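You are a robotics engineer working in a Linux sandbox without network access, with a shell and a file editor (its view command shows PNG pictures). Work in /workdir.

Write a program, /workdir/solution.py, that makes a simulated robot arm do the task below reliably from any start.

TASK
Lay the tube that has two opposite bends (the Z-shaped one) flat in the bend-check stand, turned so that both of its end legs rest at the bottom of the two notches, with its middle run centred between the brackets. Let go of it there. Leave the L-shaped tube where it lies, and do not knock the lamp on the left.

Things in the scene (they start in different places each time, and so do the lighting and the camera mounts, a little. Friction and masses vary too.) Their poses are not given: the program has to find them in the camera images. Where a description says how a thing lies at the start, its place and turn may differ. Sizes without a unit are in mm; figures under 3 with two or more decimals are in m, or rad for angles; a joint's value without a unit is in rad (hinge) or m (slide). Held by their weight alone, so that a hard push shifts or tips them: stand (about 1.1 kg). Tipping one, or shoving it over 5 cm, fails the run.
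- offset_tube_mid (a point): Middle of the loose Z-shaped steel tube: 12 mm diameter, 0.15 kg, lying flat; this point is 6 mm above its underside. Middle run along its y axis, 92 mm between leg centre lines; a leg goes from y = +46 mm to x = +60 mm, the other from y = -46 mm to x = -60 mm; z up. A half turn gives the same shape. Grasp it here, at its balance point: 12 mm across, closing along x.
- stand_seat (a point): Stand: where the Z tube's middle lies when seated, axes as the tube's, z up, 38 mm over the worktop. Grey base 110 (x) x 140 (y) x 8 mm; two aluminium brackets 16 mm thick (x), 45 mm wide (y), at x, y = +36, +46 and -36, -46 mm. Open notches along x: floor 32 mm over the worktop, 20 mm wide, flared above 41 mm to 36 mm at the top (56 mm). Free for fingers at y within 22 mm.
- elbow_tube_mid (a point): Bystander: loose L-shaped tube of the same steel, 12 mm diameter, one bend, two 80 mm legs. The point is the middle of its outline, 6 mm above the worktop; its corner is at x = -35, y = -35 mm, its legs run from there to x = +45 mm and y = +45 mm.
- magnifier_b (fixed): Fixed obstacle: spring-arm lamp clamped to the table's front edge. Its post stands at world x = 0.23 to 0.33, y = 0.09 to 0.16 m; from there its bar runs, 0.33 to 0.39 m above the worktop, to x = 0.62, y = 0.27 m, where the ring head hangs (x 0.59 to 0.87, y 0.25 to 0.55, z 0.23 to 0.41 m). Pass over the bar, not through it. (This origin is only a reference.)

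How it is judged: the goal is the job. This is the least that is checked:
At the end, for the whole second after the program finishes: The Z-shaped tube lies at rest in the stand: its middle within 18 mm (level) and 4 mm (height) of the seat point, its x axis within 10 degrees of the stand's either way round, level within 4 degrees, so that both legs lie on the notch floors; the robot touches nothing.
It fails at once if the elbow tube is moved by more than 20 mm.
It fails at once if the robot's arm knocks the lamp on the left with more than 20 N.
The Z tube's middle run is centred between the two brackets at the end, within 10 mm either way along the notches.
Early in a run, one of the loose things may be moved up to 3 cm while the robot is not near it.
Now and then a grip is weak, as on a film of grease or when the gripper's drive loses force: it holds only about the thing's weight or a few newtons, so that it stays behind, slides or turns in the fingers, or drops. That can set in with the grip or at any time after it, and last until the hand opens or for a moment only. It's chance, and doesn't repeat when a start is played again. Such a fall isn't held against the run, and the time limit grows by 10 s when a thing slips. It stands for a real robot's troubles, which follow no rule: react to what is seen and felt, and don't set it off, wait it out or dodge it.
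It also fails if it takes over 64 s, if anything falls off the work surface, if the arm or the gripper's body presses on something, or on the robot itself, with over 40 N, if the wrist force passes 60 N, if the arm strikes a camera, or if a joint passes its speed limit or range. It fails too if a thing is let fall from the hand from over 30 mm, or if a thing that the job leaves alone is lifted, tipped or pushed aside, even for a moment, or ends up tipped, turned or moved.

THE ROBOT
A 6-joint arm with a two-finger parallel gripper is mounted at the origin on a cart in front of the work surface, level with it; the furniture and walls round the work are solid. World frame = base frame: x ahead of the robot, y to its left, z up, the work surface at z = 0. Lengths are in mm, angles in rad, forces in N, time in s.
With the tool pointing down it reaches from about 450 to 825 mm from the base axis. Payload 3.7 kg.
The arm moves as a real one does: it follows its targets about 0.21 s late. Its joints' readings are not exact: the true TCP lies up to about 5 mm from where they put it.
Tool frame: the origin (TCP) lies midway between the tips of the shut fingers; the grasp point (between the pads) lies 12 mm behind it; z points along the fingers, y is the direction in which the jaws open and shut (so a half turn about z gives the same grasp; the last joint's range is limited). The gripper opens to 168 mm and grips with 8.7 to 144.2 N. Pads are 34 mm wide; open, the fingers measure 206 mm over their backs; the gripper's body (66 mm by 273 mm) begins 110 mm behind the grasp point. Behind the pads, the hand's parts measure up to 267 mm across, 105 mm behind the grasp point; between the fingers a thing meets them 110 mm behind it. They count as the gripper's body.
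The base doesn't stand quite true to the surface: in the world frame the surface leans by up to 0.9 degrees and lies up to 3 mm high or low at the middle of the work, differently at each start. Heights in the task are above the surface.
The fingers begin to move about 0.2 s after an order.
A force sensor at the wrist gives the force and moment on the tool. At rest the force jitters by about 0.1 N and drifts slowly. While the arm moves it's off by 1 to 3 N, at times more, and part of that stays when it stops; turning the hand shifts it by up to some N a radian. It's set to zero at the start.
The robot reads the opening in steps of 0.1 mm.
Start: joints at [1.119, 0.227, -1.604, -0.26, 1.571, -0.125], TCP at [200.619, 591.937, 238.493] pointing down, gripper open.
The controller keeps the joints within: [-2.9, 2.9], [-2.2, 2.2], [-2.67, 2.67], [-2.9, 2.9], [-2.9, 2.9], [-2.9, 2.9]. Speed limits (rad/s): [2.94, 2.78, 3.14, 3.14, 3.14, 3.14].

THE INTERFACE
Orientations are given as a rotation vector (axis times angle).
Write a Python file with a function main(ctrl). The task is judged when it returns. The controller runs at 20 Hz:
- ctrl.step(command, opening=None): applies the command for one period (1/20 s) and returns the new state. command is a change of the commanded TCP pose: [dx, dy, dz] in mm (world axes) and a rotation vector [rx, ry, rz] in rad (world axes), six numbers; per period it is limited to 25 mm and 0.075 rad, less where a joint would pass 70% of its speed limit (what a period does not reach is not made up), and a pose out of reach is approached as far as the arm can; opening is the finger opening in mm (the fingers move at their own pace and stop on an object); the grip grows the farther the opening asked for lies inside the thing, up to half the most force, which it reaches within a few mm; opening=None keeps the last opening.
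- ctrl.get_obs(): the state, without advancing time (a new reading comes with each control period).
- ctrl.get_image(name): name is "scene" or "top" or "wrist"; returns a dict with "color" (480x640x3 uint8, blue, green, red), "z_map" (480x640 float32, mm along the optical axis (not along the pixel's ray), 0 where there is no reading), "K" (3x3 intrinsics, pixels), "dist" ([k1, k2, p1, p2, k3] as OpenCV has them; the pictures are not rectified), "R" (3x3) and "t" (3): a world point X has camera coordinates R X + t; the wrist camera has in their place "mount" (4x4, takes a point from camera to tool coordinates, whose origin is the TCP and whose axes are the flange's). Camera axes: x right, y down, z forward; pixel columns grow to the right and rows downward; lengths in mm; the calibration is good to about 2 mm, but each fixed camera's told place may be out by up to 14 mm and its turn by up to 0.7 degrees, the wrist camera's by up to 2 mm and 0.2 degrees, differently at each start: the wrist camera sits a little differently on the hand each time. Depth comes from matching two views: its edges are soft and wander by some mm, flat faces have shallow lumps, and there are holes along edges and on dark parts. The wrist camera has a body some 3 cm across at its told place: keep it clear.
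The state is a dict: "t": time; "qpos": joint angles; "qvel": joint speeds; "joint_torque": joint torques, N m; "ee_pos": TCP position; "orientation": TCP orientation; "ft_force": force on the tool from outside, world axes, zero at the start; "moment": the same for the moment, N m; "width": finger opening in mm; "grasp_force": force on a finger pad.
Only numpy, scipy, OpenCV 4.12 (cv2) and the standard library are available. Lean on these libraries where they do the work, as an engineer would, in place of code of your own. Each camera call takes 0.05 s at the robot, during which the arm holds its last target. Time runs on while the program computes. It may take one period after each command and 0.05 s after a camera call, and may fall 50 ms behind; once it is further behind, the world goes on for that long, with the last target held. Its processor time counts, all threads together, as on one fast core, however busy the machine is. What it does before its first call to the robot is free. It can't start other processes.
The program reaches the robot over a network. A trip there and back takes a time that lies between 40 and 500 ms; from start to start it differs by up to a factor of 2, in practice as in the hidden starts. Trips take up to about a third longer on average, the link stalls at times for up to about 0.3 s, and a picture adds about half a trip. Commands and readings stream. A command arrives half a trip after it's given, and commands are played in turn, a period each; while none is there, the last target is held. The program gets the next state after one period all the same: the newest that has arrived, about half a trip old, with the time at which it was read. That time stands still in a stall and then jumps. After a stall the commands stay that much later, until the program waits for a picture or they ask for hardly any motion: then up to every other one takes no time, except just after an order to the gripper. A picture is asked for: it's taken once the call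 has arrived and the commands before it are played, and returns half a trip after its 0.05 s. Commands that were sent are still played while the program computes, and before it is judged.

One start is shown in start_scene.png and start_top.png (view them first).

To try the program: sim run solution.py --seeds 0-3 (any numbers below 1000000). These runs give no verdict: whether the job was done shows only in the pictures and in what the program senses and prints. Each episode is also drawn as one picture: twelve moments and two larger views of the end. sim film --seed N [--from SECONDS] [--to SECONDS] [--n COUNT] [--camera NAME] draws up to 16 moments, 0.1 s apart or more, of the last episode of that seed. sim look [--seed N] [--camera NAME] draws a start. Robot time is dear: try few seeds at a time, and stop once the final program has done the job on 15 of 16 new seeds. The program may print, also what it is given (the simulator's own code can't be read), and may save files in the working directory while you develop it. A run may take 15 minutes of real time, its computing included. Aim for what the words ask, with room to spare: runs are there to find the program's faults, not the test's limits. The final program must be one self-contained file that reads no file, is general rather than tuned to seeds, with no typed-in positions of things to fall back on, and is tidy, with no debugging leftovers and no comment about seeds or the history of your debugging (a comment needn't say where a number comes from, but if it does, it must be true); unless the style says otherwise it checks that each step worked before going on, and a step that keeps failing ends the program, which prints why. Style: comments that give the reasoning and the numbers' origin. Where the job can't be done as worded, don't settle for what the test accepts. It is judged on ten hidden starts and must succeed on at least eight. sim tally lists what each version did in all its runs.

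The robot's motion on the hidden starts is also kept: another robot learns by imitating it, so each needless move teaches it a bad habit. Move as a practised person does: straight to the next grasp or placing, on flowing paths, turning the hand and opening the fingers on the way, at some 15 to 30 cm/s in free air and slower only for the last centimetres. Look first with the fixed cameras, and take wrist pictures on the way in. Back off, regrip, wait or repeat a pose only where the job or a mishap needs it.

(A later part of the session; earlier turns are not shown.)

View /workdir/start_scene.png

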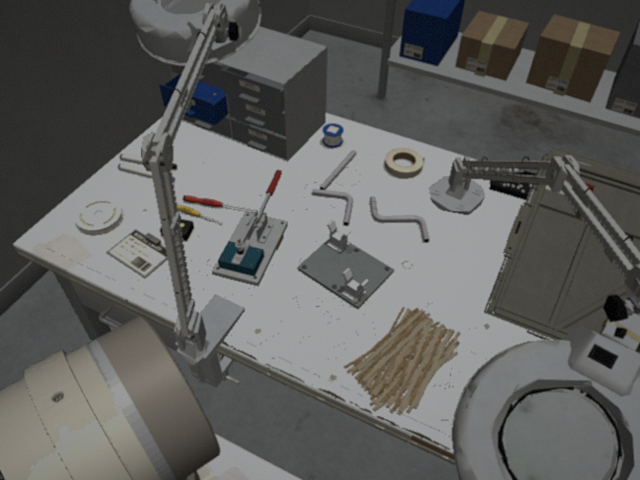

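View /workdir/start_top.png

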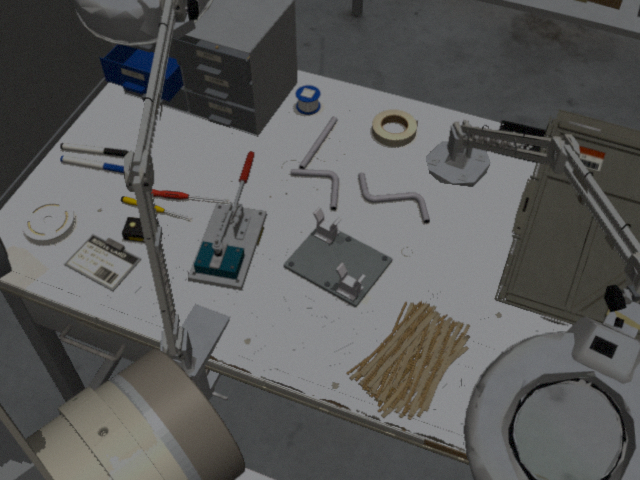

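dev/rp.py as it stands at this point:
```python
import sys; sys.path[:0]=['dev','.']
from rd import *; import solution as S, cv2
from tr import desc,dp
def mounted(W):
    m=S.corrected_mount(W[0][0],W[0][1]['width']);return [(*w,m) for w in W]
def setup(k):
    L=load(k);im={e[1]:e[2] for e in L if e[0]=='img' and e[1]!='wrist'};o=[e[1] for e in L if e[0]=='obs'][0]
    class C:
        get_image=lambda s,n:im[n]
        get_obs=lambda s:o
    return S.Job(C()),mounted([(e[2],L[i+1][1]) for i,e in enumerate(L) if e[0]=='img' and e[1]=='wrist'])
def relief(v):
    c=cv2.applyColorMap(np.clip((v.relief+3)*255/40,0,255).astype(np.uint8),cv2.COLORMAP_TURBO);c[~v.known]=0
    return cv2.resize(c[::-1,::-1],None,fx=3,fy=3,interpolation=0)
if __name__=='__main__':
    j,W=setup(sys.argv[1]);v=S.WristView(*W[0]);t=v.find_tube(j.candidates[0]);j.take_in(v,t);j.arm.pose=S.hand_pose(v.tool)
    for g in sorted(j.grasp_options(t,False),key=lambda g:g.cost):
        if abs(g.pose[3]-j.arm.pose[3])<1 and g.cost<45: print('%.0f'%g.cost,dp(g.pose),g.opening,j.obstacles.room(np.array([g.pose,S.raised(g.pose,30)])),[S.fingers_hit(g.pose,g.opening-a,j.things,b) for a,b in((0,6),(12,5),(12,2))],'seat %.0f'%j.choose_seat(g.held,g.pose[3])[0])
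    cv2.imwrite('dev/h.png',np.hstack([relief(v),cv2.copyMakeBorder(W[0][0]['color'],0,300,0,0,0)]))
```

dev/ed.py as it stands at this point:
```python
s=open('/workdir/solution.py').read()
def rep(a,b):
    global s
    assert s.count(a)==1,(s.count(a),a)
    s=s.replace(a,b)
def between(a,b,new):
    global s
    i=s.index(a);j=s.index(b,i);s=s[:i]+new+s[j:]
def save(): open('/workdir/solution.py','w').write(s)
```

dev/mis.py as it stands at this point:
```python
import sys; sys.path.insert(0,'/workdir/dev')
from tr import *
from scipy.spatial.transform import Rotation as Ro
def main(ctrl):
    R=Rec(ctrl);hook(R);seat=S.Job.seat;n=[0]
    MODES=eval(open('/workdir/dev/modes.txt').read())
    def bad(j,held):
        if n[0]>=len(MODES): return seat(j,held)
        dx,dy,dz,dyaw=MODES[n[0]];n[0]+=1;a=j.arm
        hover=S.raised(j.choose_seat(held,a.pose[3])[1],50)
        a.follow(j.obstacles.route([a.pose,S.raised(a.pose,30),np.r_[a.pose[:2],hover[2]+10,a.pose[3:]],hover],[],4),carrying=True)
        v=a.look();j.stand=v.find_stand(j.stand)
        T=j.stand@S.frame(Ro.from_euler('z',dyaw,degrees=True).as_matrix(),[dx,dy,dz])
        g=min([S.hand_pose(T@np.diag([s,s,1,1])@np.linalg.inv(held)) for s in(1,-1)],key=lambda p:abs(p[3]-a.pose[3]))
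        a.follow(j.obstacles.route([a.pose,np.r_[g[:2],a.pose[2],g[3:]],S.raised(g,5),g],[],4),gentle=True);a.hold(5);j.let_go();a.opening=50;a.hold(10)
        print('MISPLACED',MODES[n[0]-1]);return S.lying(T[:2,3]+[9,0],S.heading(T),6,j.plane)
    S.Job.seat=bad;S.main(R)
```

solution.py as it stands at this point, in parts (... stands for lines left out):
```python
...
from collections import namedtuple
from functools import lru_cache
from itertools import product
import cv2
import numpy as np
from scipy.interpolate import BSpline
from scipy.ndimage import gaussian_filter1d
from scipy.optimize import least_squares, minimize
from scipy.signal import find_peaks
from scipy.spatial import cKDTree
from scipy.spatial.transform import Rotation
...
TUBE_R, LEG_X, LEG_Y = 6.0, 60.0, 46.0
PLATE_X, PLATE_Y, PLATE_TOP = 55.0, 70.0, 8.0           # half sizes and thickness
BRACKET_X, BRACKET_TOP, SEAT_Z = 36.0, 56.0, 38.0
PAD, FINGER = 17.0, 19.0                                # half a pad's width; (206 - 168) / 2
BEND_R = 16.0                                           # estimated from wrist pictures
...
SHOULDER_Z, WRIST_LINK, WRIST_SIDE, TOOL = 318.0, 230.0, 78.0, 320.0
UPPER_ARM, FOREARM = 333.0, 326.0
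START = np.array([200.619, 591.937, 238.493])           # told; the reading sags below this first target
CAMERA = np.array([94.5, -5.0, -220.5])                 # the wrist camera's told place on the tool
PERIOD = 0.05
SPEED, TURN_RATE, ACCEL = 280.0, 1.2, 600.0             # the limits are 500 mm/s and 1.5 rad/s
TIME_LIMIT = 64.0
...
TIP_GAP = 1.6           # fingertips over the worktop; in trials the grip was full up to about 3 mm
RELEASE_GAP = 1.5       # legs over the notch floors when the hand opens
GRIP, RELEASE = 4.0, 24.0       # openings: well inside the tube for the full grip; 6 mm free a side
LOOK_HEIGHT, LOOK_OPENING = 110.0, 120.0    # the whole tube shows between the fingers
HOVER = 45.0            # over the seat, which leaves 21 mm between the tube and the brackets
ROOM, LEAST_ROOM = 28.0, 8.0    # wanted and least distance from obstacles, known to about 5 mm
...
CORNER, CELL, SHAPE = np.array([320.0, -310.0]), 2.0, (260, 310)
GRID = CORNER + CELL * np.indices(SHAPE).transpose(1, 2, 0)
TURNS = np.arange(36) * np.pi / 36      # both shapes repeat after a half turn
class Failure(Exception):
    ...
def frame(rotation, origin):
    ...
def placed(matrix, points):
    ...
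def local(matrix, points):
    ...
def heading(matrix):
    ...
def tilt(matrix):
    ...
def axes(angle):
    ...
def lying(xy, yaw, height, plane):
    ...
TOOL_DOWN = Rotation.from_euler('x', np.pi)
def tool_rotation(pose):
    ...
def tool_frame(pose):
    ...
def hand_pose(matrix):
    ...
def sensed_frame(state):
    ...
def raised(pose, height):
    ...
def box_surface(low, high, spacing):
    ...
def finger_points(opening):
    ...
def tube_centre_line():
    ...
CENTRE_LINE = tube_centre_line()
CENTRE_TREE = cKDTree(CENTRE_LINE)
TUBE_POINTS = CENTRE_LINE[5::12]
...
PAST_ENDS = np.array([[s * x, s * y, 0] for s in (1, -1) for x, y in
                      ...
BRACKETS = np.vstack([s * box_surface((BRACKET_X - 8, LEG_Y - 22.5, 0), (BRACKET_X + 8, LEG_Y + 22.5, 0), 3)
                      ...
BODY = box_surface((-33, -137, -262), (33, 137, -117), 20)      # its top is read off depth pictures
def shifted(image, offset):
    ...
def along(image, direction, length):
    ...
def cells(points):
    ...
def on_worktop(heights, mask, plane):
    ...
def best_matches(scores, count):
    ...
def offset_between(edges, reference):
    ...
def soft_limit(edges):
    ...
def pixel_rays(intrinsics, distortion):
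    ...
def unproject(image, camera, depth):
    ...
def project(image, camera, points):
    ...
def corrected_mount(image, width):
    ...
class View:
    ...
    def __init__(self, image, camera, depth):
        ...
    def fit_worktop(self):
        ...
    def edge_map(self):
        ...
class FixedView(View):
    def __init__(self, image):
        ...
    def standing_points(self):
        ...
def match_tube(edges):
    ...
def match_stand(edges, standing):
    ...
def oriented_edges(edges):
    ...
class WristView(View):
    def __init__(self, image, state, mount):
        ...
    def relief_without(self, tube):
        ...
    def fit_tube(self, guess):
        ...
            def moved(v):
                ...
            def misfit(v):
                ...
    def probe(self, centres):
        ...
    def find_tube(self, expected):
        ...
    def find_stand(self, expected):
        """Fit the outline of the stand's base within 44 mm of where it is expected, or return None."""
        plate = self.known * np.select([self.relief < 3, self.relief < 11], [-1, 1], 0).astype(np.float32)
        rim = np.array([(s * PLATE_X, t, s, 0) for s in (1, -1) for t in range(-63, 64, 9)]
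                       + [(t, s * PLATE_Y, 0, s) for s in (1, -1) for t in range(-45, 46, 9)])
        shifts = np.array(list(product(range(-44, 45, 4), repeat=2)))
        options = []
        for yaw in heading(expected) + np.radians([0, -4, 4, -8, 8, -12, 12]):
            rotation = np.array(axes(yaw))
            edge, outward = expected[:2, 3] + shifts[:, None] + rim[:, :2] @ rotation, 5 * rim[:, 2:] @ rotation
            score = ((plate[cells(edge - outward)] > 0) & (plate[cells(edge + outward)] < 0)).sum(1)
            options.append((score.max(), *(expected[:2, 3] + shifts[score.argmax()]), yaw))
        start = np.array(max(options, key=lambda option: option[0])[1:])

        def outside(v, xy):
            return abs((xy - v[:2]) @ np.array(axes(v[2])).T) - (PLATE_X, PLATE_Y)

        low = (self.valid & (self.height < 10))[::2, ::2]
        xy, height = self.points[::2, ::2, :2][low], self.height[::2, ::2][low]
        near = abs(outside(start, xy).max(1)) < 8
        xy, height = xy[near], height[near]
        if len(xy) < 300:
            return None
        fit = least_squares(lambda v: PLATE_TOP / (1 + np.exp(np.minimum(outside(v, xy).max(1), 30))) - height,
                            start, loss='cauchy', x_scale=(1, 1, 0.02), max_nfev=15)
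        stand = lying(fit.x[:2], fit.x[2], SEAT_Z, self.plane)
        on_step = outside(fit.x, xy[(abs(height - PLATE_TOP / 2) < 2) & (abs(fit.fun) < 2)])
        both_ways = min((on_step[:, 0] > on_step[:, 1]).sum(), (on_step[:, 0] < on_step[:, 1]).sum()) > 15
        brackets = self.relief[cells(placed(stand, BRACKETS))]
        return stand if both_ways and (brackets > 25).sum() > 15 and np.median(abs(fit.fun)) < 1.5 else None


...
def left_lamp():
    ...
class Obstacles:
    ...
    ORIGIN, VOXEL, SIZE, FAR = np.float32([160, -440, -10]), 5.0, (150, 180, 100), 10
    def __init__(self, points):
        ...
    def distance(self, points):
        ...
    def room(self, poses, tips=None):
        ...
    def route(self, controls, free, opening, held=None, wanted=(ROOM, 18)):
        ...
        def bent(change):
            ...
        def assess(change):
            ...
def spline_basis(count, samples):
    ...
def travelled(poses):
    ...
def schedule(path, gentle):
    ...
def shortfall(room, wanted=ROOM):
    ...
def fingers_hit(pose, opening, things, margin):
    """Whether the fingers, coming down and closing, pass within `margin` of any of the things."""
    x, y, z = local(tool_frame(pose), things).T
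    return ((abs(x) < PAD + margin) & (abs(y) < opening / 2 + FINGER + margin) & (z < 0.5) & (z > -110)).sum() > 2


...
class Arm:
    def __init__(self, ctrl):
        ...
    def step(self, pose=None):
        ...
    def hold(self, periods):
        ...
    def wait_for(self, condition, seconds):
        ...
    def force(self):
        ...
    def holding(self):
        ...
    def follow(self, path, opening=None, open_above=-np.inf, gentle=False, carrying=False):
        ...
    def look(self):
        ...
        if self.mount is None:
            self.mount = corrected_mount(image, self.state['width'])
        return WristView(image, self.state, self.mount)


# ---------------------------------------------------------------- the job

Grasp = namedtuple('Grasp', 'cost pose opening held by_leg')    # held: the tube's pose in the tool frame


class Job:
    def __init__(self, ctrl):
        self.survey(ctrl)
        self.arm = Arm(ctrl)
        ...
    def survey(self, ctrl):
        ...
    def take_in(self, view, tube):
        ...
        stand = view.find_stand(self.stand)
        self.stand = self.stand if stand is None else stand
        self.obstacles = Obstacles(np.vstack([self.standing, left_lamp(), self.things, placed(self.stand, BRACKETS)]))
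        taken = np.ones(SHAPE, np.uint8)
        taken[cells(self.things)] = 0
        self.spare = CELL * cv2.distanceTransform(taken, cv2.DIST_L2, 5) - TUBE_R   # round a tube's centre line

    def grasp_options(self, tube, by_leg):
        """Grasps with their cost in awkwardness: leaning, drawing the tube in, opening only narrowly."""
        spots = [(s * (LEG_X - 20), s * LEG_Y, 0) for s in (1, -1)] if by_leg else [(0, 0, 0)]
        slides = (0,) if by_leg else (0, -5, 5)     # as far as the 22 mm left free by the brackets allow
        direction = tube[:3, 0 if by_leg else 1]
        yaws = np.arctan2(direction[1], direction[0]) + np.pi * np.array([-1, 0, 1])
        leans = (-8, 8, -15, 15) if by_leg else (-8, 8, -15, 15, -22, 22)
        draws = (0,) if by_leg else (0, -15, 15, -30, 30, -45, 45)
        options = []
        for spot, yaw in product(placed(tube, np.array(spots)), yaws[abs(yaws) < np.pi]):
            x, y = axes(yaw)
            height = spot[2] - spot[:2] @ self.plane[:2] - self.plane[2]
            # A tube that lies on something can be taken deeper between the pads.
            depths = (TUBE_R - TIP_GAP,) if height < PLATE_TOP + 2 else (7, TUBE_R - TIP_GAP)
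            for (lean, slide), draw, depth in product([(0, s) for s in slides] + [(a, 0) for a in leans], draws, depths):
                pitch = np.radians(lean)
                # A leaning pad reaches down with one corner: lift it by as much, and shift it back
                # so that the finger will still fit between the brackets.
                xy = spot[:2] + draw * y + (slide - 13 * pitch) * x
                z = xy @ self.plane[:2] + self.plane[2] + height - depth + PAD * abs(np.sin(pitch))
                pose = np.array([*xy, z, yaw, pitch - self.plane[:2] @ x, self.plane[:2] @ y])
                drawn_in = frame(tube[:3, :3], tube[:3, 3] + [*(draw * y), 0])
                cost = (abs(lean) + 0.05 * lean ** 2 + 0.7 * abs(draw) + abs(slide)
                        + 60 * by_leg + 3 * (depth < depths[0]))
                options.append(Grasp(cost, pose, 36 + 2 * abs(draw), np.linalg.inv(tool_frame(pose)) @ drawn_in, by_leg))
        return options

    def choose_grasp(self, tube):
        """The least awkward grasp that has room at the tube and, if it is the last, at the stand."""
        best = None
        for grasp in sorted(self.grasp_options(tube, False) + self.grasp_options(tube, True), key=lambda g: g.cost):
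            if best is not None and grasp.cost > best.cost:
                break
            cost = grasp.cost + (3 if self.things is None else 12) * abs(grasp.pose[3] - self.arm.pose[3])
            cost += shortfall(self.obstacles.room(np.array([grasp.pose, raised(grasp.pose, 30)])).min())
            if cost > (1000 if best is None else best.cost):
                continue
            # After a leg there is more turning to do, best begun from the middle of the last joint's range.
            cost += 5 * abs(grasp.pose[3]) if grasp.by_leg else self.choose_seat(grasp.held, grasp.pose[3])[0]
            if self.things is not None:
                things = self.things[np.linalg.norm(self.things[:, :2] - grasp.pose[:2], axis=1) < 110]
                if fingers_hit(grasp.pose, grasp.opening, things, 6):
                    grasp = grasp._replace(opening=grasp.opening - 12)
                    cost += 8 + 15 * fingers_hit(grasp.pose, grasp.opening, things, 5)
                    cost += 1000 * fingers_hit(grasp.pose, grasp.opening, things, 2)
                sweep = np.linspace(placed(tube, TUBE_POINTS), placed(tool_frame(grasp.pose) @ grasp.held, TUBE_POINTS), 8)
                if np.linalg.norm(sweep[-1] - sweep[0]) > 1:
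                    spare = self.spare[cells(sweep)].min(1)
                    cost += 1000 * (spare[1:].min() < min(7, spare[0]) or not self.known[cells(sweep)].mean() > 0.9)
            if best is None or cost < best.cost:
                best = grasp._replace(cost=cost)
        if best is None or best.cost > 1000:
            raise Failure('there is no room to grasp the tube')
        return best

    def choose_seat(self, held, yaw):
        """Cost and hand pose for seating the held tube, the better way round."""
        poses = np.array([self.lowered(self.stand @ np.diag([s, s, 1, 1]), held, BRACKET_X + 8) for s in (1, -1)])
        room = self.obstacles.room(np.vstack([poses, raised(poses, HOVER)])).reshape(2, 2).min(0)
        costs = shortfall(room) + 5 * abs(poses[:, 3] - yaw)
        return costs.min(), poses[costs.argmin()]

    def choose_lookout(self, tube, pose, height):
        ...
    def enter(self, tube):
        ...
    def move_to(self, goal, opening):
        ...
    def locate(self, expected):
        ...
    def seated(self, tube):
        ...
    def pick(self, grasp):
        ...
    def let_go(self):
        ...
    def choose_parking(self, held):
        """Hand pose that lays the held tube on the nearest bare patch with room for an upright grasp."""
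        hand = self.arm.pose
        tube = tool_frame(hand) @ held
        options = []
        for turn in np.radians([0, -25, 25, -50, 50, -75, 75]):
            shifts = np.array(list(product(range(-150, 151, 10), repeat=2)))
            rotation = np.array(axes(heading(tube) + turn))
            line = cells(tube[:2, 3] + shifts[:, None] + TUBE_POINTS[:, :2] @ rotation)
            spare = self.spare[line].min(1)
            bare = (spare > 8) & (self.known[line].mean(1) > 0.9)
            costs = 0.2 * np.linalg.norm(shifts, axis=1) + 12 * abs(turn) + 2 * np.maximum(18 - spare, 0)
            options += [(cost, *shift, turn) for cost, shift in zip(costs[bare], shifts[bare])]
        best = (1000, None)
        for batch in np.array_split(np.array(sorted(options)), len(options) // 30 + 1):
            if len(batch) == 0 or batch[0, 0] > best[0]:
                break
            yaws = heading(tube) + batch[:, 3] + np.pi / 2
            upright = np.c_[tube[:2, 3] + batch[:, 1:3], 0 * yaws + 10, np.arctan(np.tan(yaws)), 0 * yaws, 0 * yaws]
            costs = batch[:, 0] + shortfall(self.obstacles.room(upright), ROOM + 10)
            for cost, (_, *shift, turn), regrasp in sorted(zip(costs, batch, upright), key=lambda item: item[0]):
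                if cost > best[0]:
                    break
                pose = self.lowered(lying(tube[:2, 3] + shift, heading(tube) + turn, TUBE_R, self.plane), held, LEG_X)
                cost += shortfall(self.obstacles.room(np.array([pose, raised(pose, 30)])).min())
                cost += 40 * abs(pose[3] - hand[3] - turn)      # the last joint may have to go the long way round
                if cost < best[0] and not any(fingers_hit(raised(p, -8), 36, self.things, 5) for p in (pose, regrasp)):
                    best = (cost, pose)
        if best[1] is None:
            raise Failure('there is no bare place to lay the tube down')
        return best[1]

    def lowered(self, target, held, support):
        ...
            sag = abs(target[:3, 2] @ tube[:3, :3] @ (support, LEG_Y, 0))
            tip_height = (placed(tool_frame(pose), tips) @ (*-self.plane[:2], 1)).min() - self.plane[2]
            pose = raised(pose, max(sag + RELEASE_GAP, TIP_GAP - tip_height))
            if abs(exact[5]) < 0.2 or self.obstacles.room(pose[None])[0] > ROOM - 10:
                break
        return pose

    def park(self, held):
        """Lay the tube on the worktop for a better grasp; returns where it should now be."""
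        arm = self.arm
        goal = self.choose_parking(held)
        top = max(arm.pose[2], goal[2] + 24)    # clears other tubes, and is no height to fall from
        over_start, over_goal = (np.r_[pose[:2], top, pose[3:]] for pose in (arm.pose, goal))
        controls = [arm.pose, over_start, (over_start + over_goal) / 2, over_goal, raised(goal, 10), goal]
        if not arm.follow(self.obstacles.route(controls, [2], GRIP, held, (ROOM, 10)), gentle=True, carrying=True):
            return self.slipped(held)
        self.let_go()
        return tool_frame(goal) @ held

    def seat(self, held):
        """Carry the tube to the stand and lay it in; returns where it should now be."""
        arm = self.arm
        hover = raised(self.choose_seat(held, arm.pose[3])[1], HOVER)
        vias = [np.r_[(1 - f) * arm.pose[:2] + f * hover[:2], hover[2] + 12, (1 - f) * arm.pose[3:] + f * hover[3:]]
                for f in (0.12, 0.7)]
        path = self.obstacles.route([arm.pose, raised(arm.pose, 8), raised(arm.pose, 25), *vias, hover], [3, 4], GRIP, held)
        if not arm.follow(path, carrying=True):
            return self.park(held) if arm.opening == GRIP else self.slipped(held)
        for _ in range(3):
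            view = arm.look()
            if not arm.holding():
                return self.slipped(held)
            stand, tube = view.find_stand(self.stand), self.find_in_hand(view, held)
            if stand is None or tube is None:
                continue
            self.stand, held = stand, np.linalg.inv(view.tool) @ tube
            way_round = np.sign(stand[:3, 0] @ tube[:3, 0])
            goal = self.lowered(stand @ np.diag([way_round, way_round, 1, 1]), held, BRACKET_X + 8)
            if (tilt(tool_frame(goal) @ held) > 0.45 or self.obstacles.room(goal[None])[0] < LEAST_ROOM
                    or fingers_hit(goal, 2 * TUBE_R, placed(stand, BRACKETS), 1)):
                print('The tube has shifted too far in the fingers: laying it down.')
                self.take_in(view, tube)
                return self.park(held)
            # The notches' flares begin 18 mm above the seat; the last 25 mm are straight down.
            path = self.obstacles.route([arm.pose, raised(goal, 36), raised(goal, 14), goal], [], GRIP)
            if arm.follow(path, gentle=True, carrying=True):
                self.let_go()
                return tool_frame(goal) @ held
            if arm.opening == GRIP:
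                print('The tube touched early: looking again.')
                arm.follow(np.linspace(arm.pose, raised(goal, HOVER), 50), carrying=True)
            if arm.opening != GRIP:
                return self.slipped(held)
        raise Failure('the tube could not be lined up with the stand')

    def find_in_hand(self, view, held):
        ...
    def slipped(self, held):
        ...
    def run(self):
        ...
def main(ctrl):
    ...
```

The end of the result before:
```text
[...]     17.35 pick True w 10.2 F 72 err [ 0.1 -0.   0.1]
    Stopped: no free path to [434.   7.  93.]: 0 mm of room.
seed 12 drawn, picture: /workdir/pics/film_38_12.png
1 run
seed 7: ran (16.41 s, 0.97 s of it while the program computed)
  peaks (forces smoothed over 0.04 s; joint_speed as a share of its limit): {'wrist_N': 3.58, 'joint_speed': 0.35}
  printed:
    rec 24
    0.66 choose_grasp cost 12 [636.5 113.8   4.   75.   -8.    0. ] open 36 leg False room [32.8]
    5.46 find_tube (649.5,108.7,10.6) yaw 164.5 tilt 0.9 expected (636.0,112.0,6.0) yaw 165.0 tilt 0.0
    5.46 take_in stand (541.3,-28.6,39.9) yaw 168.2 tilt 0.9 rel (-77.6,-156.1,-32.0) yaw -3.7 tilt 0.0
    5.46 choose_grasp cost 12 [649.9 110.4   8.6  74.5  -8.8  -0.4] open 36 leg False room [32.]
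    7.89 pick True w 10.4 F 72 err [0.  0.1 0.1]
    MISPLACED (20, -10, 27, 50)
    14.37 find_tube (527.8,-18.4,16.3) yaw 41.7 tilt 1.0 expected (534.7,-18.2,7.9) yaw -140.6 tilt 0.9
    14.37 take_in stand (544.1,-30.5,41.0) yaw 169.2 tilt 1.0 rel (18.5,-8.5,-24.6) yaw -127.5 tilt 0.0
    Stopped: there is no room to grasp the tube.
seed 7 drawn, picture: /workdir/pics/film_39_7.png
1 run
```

```bash
cd /workdir; cat > dev/rp2.py <<'E'
import sys; sys.path[:0]=['dev','.']
from rp import *
out=[]
for k in(23,24):
    j,W=setup(k);t=j.candidates[0]
    for w in(W[0],W[-1]):
        v=S.WristView(*w);t=v.find_tube(t);j.take_in(v,t);j.arm.pose=S.hand_pose(v.tool)
    print(desc(t),dp(j.arm.pose))
    out.append(np.hstack([relief(v),cv2.copyMakeBorder(W[-1][0]['color'],0,300,0,0,0)]))
    if k==23:
        g=j.choose_grasp(t);print(dp(g.pose))
        for s in(1,-1):
            p=j.lowered(j.stand@np.diag([s,s,1,1]),g.held,44);print(dp(p),j.obstacles.room(np.array([p,S.raised(p,45)])),np.degrees(S.tilt(S.tool_frame(p)@g.held)))
    else:
      for leg in(0,1):
        for g in sorted(j.grasp_options(t,leg),key=lambda g:g.cost):
            if abs(g.pose[3]-j.arm.pose[3])<1.6 and g.cost<(12,75)[leg]: print('%.0f'%g.cost,dp(g.pose),g.opening,j.obstacles.room(np.array([g.pose,S.raised(g.pose,30)])),[bool(S.fingers_hit(g.pose,g.opening-a,j.things,b)) for a,b in((0,6),(12,5),(12,2))])
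cv2.imwrite('dev/h.png',np.vstack(out))
E
python3 dev/rp2.py
```

View /workdir/dev/h.png

```text
(454.3,9.4,34.0) yaw 29.6 tilt 44.5 [457.2   2.8 117.5 105.1   0.4  -0.6]
[455.2   4.5  27.1 100.8   0.5  -0.7]
[438.2  -7.7  54.   87.2  22.4 -11.5] [0. 0.] 26.99623753326713
[433.9   6.5  43.  -92.1  21.7 -31.5] [50. 50.] 8.493277460803538
(527.8,-18.4,16.3) yaw 41.7 tilt 1.0 [534.3 -18.2 117.3 129.5  -8.1  -0.9]
0 [527.8 -18.4   9.3 131.7   0.   -1. ] 36 [48. 50.] [True, True, True]
3 [527.8 -18.4  11.9 131.7   0.   -1. ] 36 [49.2 50. ] [True, True, True]
5 [531.2 -22.1   9.3 131.7   0.   -1. ] 36 [47.2 50. ] [True, True, True]
5 [524.5 -14.7   9.3 131.7   0.   -1. ] 36 [43. 50.] [True, True, True]
8 [531.2 -22.1  11.9 131.7   0.   -1. ] 36 [47.2 50. ] [True, True, True]
8 [524.5 -14.7  11.9 131.7   0.   -1. ] 36 [44.4 50. ] [True, True, True]
10 [539.   -8.4   9.6 131.7   0.   -1. ] 66 [40.3 45. ] [True, True, True]
10 [516.6 -28.4   9.  131.7   0.   -1. ] 66 [50. 50.] [True, True, True]
11 [526.6 -17.   11.7 131.7  -8.   -1. ] 36 [50. 50.] [True, True, True]
11 [529.  -19.8  11.7 131.7   8.   -1. ] 36 [29.6 32.4] [True, True, True]
60 [527.1  42.6  10.   41.7  -1.   -0. ] 36 [15.  20.6] [True, True, True]
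60 [528.6 -79.3   8.6  41.7  -1.   -0. ] 36 [50. 50.] [True, True, True]
63 [527.1  42.6  12.6  41.7  -1.   -0. ] 36 [15.8 21.8] [True, True, True]
63 [528.6 -79.3  11.2  41.7  -1.   -0. ] 36 [50. 50.] [True, True, True]
71 [528.4  43.8  12.4  41.7  -9.   -0. ] 36 [32.  31.2] [True, True, True]
71 [525.7  41.3  12.3  41.7   7.   -0. ] 36 [5. 5.] [True, True, True]
71 [529.9 -78.1  11.   41.7  -9.   -0. ] 36 [50. 50.] [True, True, True]
71 [527.2 -80.6  10.9  41.7   7.   -0. ] 36 [50. 50.] [True, True, True]
74 [528.4  43.8  15.   41.7  -9.   -0. ] 36 [32.  32.4] [True, True, True]
74 [525.7  41.3  14.9  41.7   7.   -0. ] 36 [5. 5.] [True, True, False]
74 [529.9 -78.1  13.6  41.7  -9.   -0. ] 36 [50. 50.] [True, True, True]
74 [527.2 -80.6  13.5  41.7   7.   -0. ] 36 [50. 50.] [True, True, True]
```

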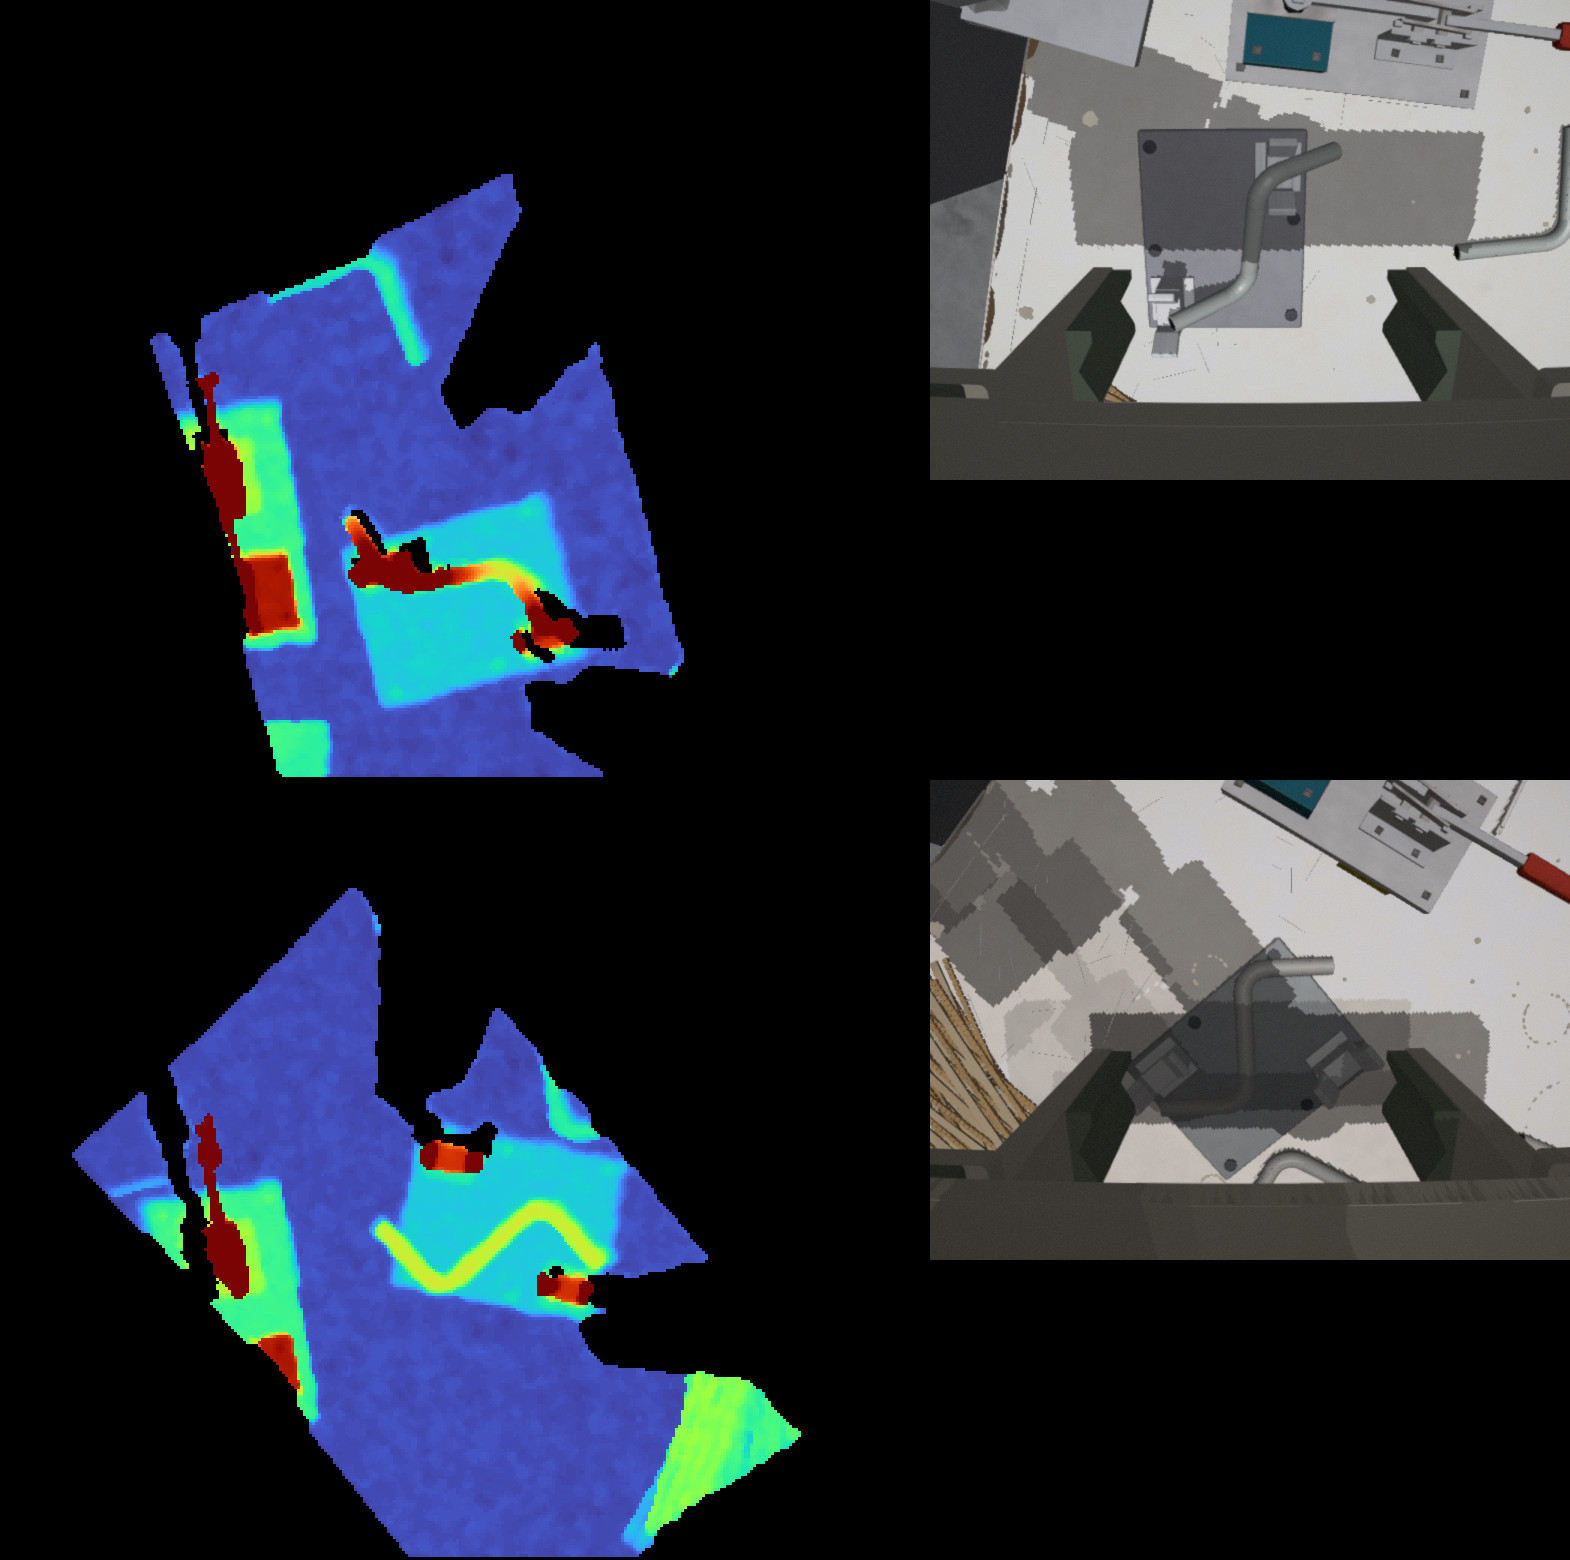

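```bash
cd /workdir; python3 - <<'E'
import sys; sys.path.insert(0,'/workdir/dev')
from ed import *
rep('''    """Whether the fingers, coming down and closing, pass within `margin` of any of the things."""
''','''    """Whether the fingers, coming down and closing, pass within `margin` of any of the things.

    A cell keeps its highest reading, about 1 mm too high, so that much is allowed under the tips.
    """
''')
rep("(z < 0.5) & (z > -110)","(z < -1) & (z > -110)")
between("    def grasp_options","    def choose_grasp",'''    def grasp_options(self, tube, by_leg):
        """Grasps with their cost in awkwardness: leaning, drawing the tube in, holding it off-centre."""
        if by_leg:
            spots, direction = [(s * (LEG_X - 20), s * LEG_Y, 0) for s in (1, -1)], tube[:3, 0]
            stances, draws = [(lean, 0) for lean in (0, -8, 8, -15, 15)], (0,)
        else:
            # Sliding along the run is limited by the 22 mm that the brackets leave free for the pads.
            spots, direction = [(0, 0, 0)], tube[:3, 1]
            stances = [(0, slide) for slide in (0, -5, 5)] + [(lean, 0) for lean in (-8, 8, -15, 15, -22, 22)]
            draws = (0, -15, 15, -30, 30, -45, 45)
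        yaws = np.arctan2(direction[1], direction[0]) + np.pi * np.array([-1, 0, 1])
        options = []
        for spot, yaw in product(placed(tube, np.array(spots)), yaws[abs(yaws) < np.pi]):
            x, y = axes(yaw)
            height = spot[2] - spot[:2] @ self.plane[:2] - self.plane[2]
            depths, rolls = (TUBE_R - TIP_GAP,), (0,)
            if height > PLATE_TOP + 2:
                # A tube that fell on something is not drawn along it, but may be taken deeper, and
                # the hand can take up part of its tilt.
                depths, draws = (7, TUBE_R - TIP_GAP, 3), (0,)
                rolls = (0, -0.3, 0.3) if height > 22 else (0,)
            for (lean, slide), draw, depth, roll in product(stances, draws, depths, rolls):
                pitch = np.radians(lean)
                # A leaning pad reaches down with one corner: lift it by as much, and shift it back
                # so that the finger will still fit between the brackets.
                xy = spot[:2] + (draw + depth * roll) * y + (slide - 13 * pitch) * x
                z = xy @ self.plane[:2] + self.plane[2] + height - depth + PAD * abs(np.sin(pitch))
                pose = np.array([*xy, z, yaw, pitch - self.plane[:2] @ x, roll + self.plane[:2] @ y])
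                drawn_in = frame(tube[:3, :3], tube[:3, 3] + [*(draw * y), 0])
                cost = (abs(lean) + 0.05 * lean ** 2 + 0.7 * abs(draw) + abs(slide) + 30 * abs(roll)
                        + 3 * (depths[0] - depth) + 60 * by_leg)
                options.append(Grasp(cost, pose, 36 + 2 * abs(draw), np.linalg.inv(tool_frame(pose)) @ drawn_in, by_leg))
        return options

''')
rep("if grasp.by_leg else self.choose_seat(grasp.held, grasp.pose[3])[0]","if grasp.by_leg else min(self.choose_seat(grasp.held, grasp.pose[3])[0], DETOUR)")
rep('''        costs = shortfall(room) + 5 * abs(poses[:, 3] - yaw)
''','''        askew = np.array([tilt(np.linalg.inv(self.stand) @ tool_frame(pose) @ held) for pose in poses])
        costs = shortfall(room) + 5 * abs(poses[:, 3] - yaw) + 40 * abs(poses[:, 5]) + DETOUR * askew / MOST_ASKEW
''')
rep('''Grasp = namedtuple''','''DETOUR = 150        # cost above which a held tube is rather laid down and grasped afresh than seated
MOST_ASKEW = 0.25   # let go at this tilt, its upper leg is still between the notch's flares

Grasp = namedtuple''')
rep("tilt(tool_frame(goal) @ held) > 0.45 or","tilt(tool_frame(goal) @ held) > MOST_ASKEW + 0.05 or")
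between("        hover = raised(self.choose_seat","        if not arm.follow(path, carrying=True):",'''        cost, pose = self.choose_seat(held, arm.pose[3])
        if cost > DETOUR:
            print('The tube cannot be seated as it is held: laying it down.')
            return self.park(held)
        hover = raised(pose, HOVER)
        path = self.carry_route(held, hover[2] + 12, [hover])
''')
between("        top = max(arm.pose[2], goal[2] + 24)","            return self.slipped(held)",'''        # From the worktop, 24 mm clears the other tubes; from anywhere higher it has the stand to clear.
        top = goal[2] + 24 if arm.pose[2] < goal[2] + 5 else max(arm.pose[2], self.stand[2, 3] + HOVER + 25)
        path = self.carry_route(held, top, [raised(goal, 22), raised(goal, 8), goal])
        if not arm.follow(path, gentle=True, carrying=True):
''')
rep('''    def park(self, held):''','''    def carry_route(self, held, top, ending):
        """A path straight up, across at height `top` and on through the poses of `ending`."""
        start = self.arm.pose
        lift = [raised(start, min(height, max(top - start[2], 0) + height / 100)) for height in (0, 8, 22)]
        vias = np.array([(1 - f) * start + f * ending[0] for f in (0.12, 0.75)])
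        vias[:, 2] = top
        try:
            return self.obstacles.route([*lift, *vias, *ending], [3, 4], GRIP, held)
        except Failure:
            # A leaning hand swings the wrist wide as it turns: try upright and higher.
            vias[:, 2], vias[:, 4:] = top + 30, 0
            return self.obstacles.route([*lift, *vias, *ending], [3, 4], GRIP, held)

    def park(self, held):''')
rep("lift = [raised(start, min(height, max(top - start[2], 0) + height / 100)) for height in (0, 8, 22)]","lift = [raised(start, share * np.clip(top - start[2], 1, 22)) for share in (0, 0.35, 1)]")
rep('''        options = []
        for turn in np.radians([0, -25, 25, -50, 50, -75, 75]):
            shifts = np.array(list(product(range(-150, 151, 10), repeat=2)))
''','''        shifts = np.array(list(product(range(-220, 221, 10), repeat=2)))
        options = []
        for turn in np.radians([0, -25, 25, -50, 50, -75, 75]):
''')
rep('''                cost += 40 * abs(pose[3] - hand[3] - turn)      # the last joint may have to go the long way round
''','''                cost += 40 * abs(pose[3] - hand[3] - turn)      # the last joint may have to go the long way round
                cost += 100 * tilt(tool_frame(pose) @ held)
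''')
save()
E
time python3 dev/rp2.py | head -5; echo "[(12,0,3,0)]" > dev/modes.txt; sim run dev/mis.py --seeds 12,10 | grep -v "mount"; echo "[(20,-10,27,50)]" > dev/modes.txt; sim run dev/mis.py --seeds 7 | grep -v "route\|mount"
```

```text
(454.3,9.4,34.0) yaw 29.6 tilt 44.5 [457.2   2.8 117.5 105.1   0.4  -0.6]
[453.2   4.1  27.  100.8   0.5  16.5]
[438.3  -7.8  44.3  87.2  22.4 -11.5] [0. 5.] 11.123718187545649
[434.7   6.8  38.3 -92.1  21.7 -22.6] [50. 50.] 0.8424713000320397
(527.8,-18.4,16.3) yaw 41.7 tilt 1.0 [534.3 -18.2 117.3 129.5  -8.1  -0.9]
seed 12: ran (25.16 s, 0.91 s of it while the program computed)
  peaks (forces smoothed over 0.04 s; joint_speed as a share of its limit): {'wrist_N': 7.51, 'joint_speed': 0.39}
  printed:
    rec 25
    0.78 choose_grasp cost 2 [568.  -84.    1.6  90.    0.    0. ] open 36 leg False room [50.]
    0.78 route to [568.  -84.  111.6  90.    0.    0. ] len 1039 room 50
    5.83 find_tube (587.2,-72.6,10.7) yaw -2.0 tilt 0.8 expected (568.0,-84.0,6.0) yaw 0.0 tilt 0.0
    5.83 take_in stand (437.9,0.9,40.4) yaw 15.7 tilt 0.8 rel (123.5,-110.9,-32.0) yaw -17.7 tilt 0.0
    5.83 choose_grasp cost 2 [587.2 -72.6   6.3  88.    0.3  -0.7] open 36 leg False room [50.]
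    5.83 route to [587.2 -72.6   6.3  88.    0.3  -0.7] len 109 room 50
    8.09 pick True w 10.5 F 72 err [ 0.2 -0.   0.2]
    8.09 route to [437.9   0.9  87.5 105.7   0.5  -0.6] len 235 room 49
    10.28 route to [449.1   2.9  39.5 105.1   0.6  -0.7] len 54 room 43
    MISPLACED (12, 0, 3, 0)
    12.32 route to [458.1   2.9 118.6 105.1   0.6  -0.7] len 80 room 42
    13.75 find_tube (454.4,9.4,33.9) yaw 30.0 tilt 44.8 expected (458.1,2.9,8.6) yaw 15.1 tilt 0.8
    13.75 take_in stand (437.2,-0.3,41.1) yaw 15.1 tilt 0.8 rel (19.0,5.0,-7.3) yaw 15.4 tilt 45.6
    13.75 choose_grasp cost 51 [453.3   4.1  27.  100.9   0.5  16.5] open 36 leg False room [26.]
    13.75 route to [453.3   4.1  27.  100.9   0.5  16.5] len 118 room 26
    16.88 pick True w 10.2 F 72 err [ 0.4 -0.4  0.3]
    16.88 route to [434.6   6.9  83.2 -92.3  21.8 -23. ] len 824 room 26
    20.95 find_in_hand dev (0.9,0.3,-1.1) yaw -8.2 tilt 5.3
    20.95 route to [433.4   8.1  39.6 -88.1  25.8 -20.1] len 55 room 50
    22.38 route to [433.4   8.1 109.6 -88.1  25.8 -20.1] len 70 room 50
    23.72 find_tube (434.7,-0.0,41.0) yaw 10.5 tilt 1.9 expected (435.5,0.2,42.5) yaw -170.0 tilt 1.0
    23.72 take_in stand (435.8,-0.3,41.3) yaw 10.5 tilt 0.8 rel (-1.1,0.4,-0.3) yaw -0.0 tilt 1.1
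    The Z tube lies in the stand.
seed 10: ran (24.0 s, 1.1 s of it while the program computed)
  peaks (forces smoothed over 0.04 s; joint_speed as a share of its limit): {'wrist_N': 4.11, 'joint_speed': 0.4}
  printed:
    rec 26
    0.62 choose_grasp cost 3 [684.   -2.    1.6  55.    0.    0. ] open 36 leg False room [30.]
    0.62 route to [684.   -2.  111.6  55.    0.    0. ] len 1020 room 50
    5.54 find_tube (688.1,-9.3,8.8) yaw 143.0 tilt 0.6 expected (684.0,-2.0,6.0) yaw 145.0 tilt 0.0
    5.54 take_in stand (444.0,-40.0,42.4) yaw 165.0 tilt 0.6 rel (-228.2,-92.7,-32.0) yaw -22.0 tilt 0.0
    5.54 choose_grasp cost 12 [691.1  -5.3   4.5  53.   -0.1   0.6] open 36 leg False room [25.]
    5.54 route to [691.1  -5.3   4.5  53.   -0.1   0.6] len 108 room 25
    7.92 pick True w 10.5 F 72 err [0.2 0.  0.2]
    7.92 route to [445.3 -35.2  89.5  75.   -0.4   0.5] len 318 room 25
    10.44 route to [420.5 -24.9  41.5  76.8  -0.3   0.5] len 66 room 50
    MISPLACED (12, 0, 3, 0)
    12.64 route to [428.3 -29.8 120.6  76.8  -0.3   0.5] len 80 room 50
    14.14 find_tube (411.4,-32.0,36.1) yaw -178.7 tilt 44.0 expected (428.3,-29.8,10.6) yaw 166.8 tilt 0.6
    14.14 take_in stand (431.6,-32.8,43.3) yaw 166.8 tilt 0.5 rel (19.8,3.9,-7.3) yaw 14.8 tilt 44.5
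    14.14 choose_grasp cost 104 [410.9 -33.7  31.4  73.    7.8   0.5] open 36 leg False room [46.9]
    14.14 route to [410.9 -33.7  31.4  73.    7.8   0.5] len 104 room 37
    17.73 pick True w 10.2 F 72 err [ 0.1 -0.   0.1]
    17.73 route to [429.3 -31.7  89.4  64.8 -16.1  31.5] len 202 room 44
    19.68 find_in_hand dev (0.5,-0.3,-0.3) yaw 0.6 tilt 0.6
    19.68 route to [427.5 -31.3  45.2  63.8 -15.8  31.5] len 44 room 39
    21.07 route to [427.5 -31.3 115.2  63.8 -15.8  31.5] len 70 room 39
    22.52 find_tube (427.5,-32.4,43.8) yaw 163.6 tilt 0.8 expected (429.4,-32.0,49.2) yaw 164.5 tilt 5.6
    22.52 take_in stand (428.7,-33.2,43.9) yaw 166.3 tilt 0.6 rel (1.4,-0.5,-0.2) yaw -2.7 tilt 0.3
    The Z tube lies in the stand.
seed 10 drawn, picture: /workdir/pics/film_41_10.png
seed 12 drawn, picture: /workdir/pics/film_41_12.png
2 run
seed 7: ran (23.74 s, 0.8 s of it while the program computed)
  peaks (forces smoothed over 0.04 s; joint_speed as a share of its limit): {'wrist_N': 6.26, 'joint_speed': 0.4}
  printed:
    rec 27
    0.68 choose_grasp cost 12 [636.5 113.8   4.   75.   -8.    0. ] open 36 leg False room [32.8]
    5.43 find_tube (649.1,108.8,10.6) yaw 164.7 tilt 0.9 expected (636.0,112.0,6.0) yaw 165.0 tilt 0.0
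    5.43 take_in stand (542.6,-29.3,39.8) yaw 169.6 tilt 0.9 rel (-79.5,-154.7,-32.0) yaw -4.9 tilt 0.0
    5.43 choose_grasp cost 12 [649.6 110.5   8.6  74.7  -8.8  -0.4] open 36 leg False room [32.]
    7.90 pick True w 10.4 F 72 err [0.  0.1 0.1]
    MISPLACED (20, -10, 27, 50)
    14.42 find_tube (526.7,-19.5,16.4) yaw 43.6 tilt 1.2 expected (534.6,-18.4,7.9) yaw -140.4 tilt 0.9
    14.42 take_in stand (544.3,-30.4,41.0) yaw 169.3 tilt 1.0 rel (19.6,-7.1,-24.5) yaw -125.7 tilt 0.2
    14.42 choose_grasp cost 37 [526.7 -19.5  12.  133.6   0.1  -1. ] open 24 leg False room [49.2]
    17.29 pick True w 10.5 F 72 err [ 0.2 -0.   0.3]
    19.42 find_in_hand dev (0.7,-0.3,-1.8) yaw -0.8 tilt 0.2
    22.21 find_tube (544.3,-31.7,40.4) yaw 170.4 tilt 0.9 expected (544.4,-31.5,41.4) yaw -10.5 tilt 1.0
    22.21 take_in stand (544.0,-31.3,41.0) yaw 169.4 tilt 1.0 rel (-0.4,0.3,-0.6) yaw 1.0 tilt 0.1
    The Z tube lies in the stand.
seed 7 drawn, picture: /workdir/pics/film_42_7.png
1 run

real	0m5.603s
user	0m6.081s
sys	0m0.674s
```

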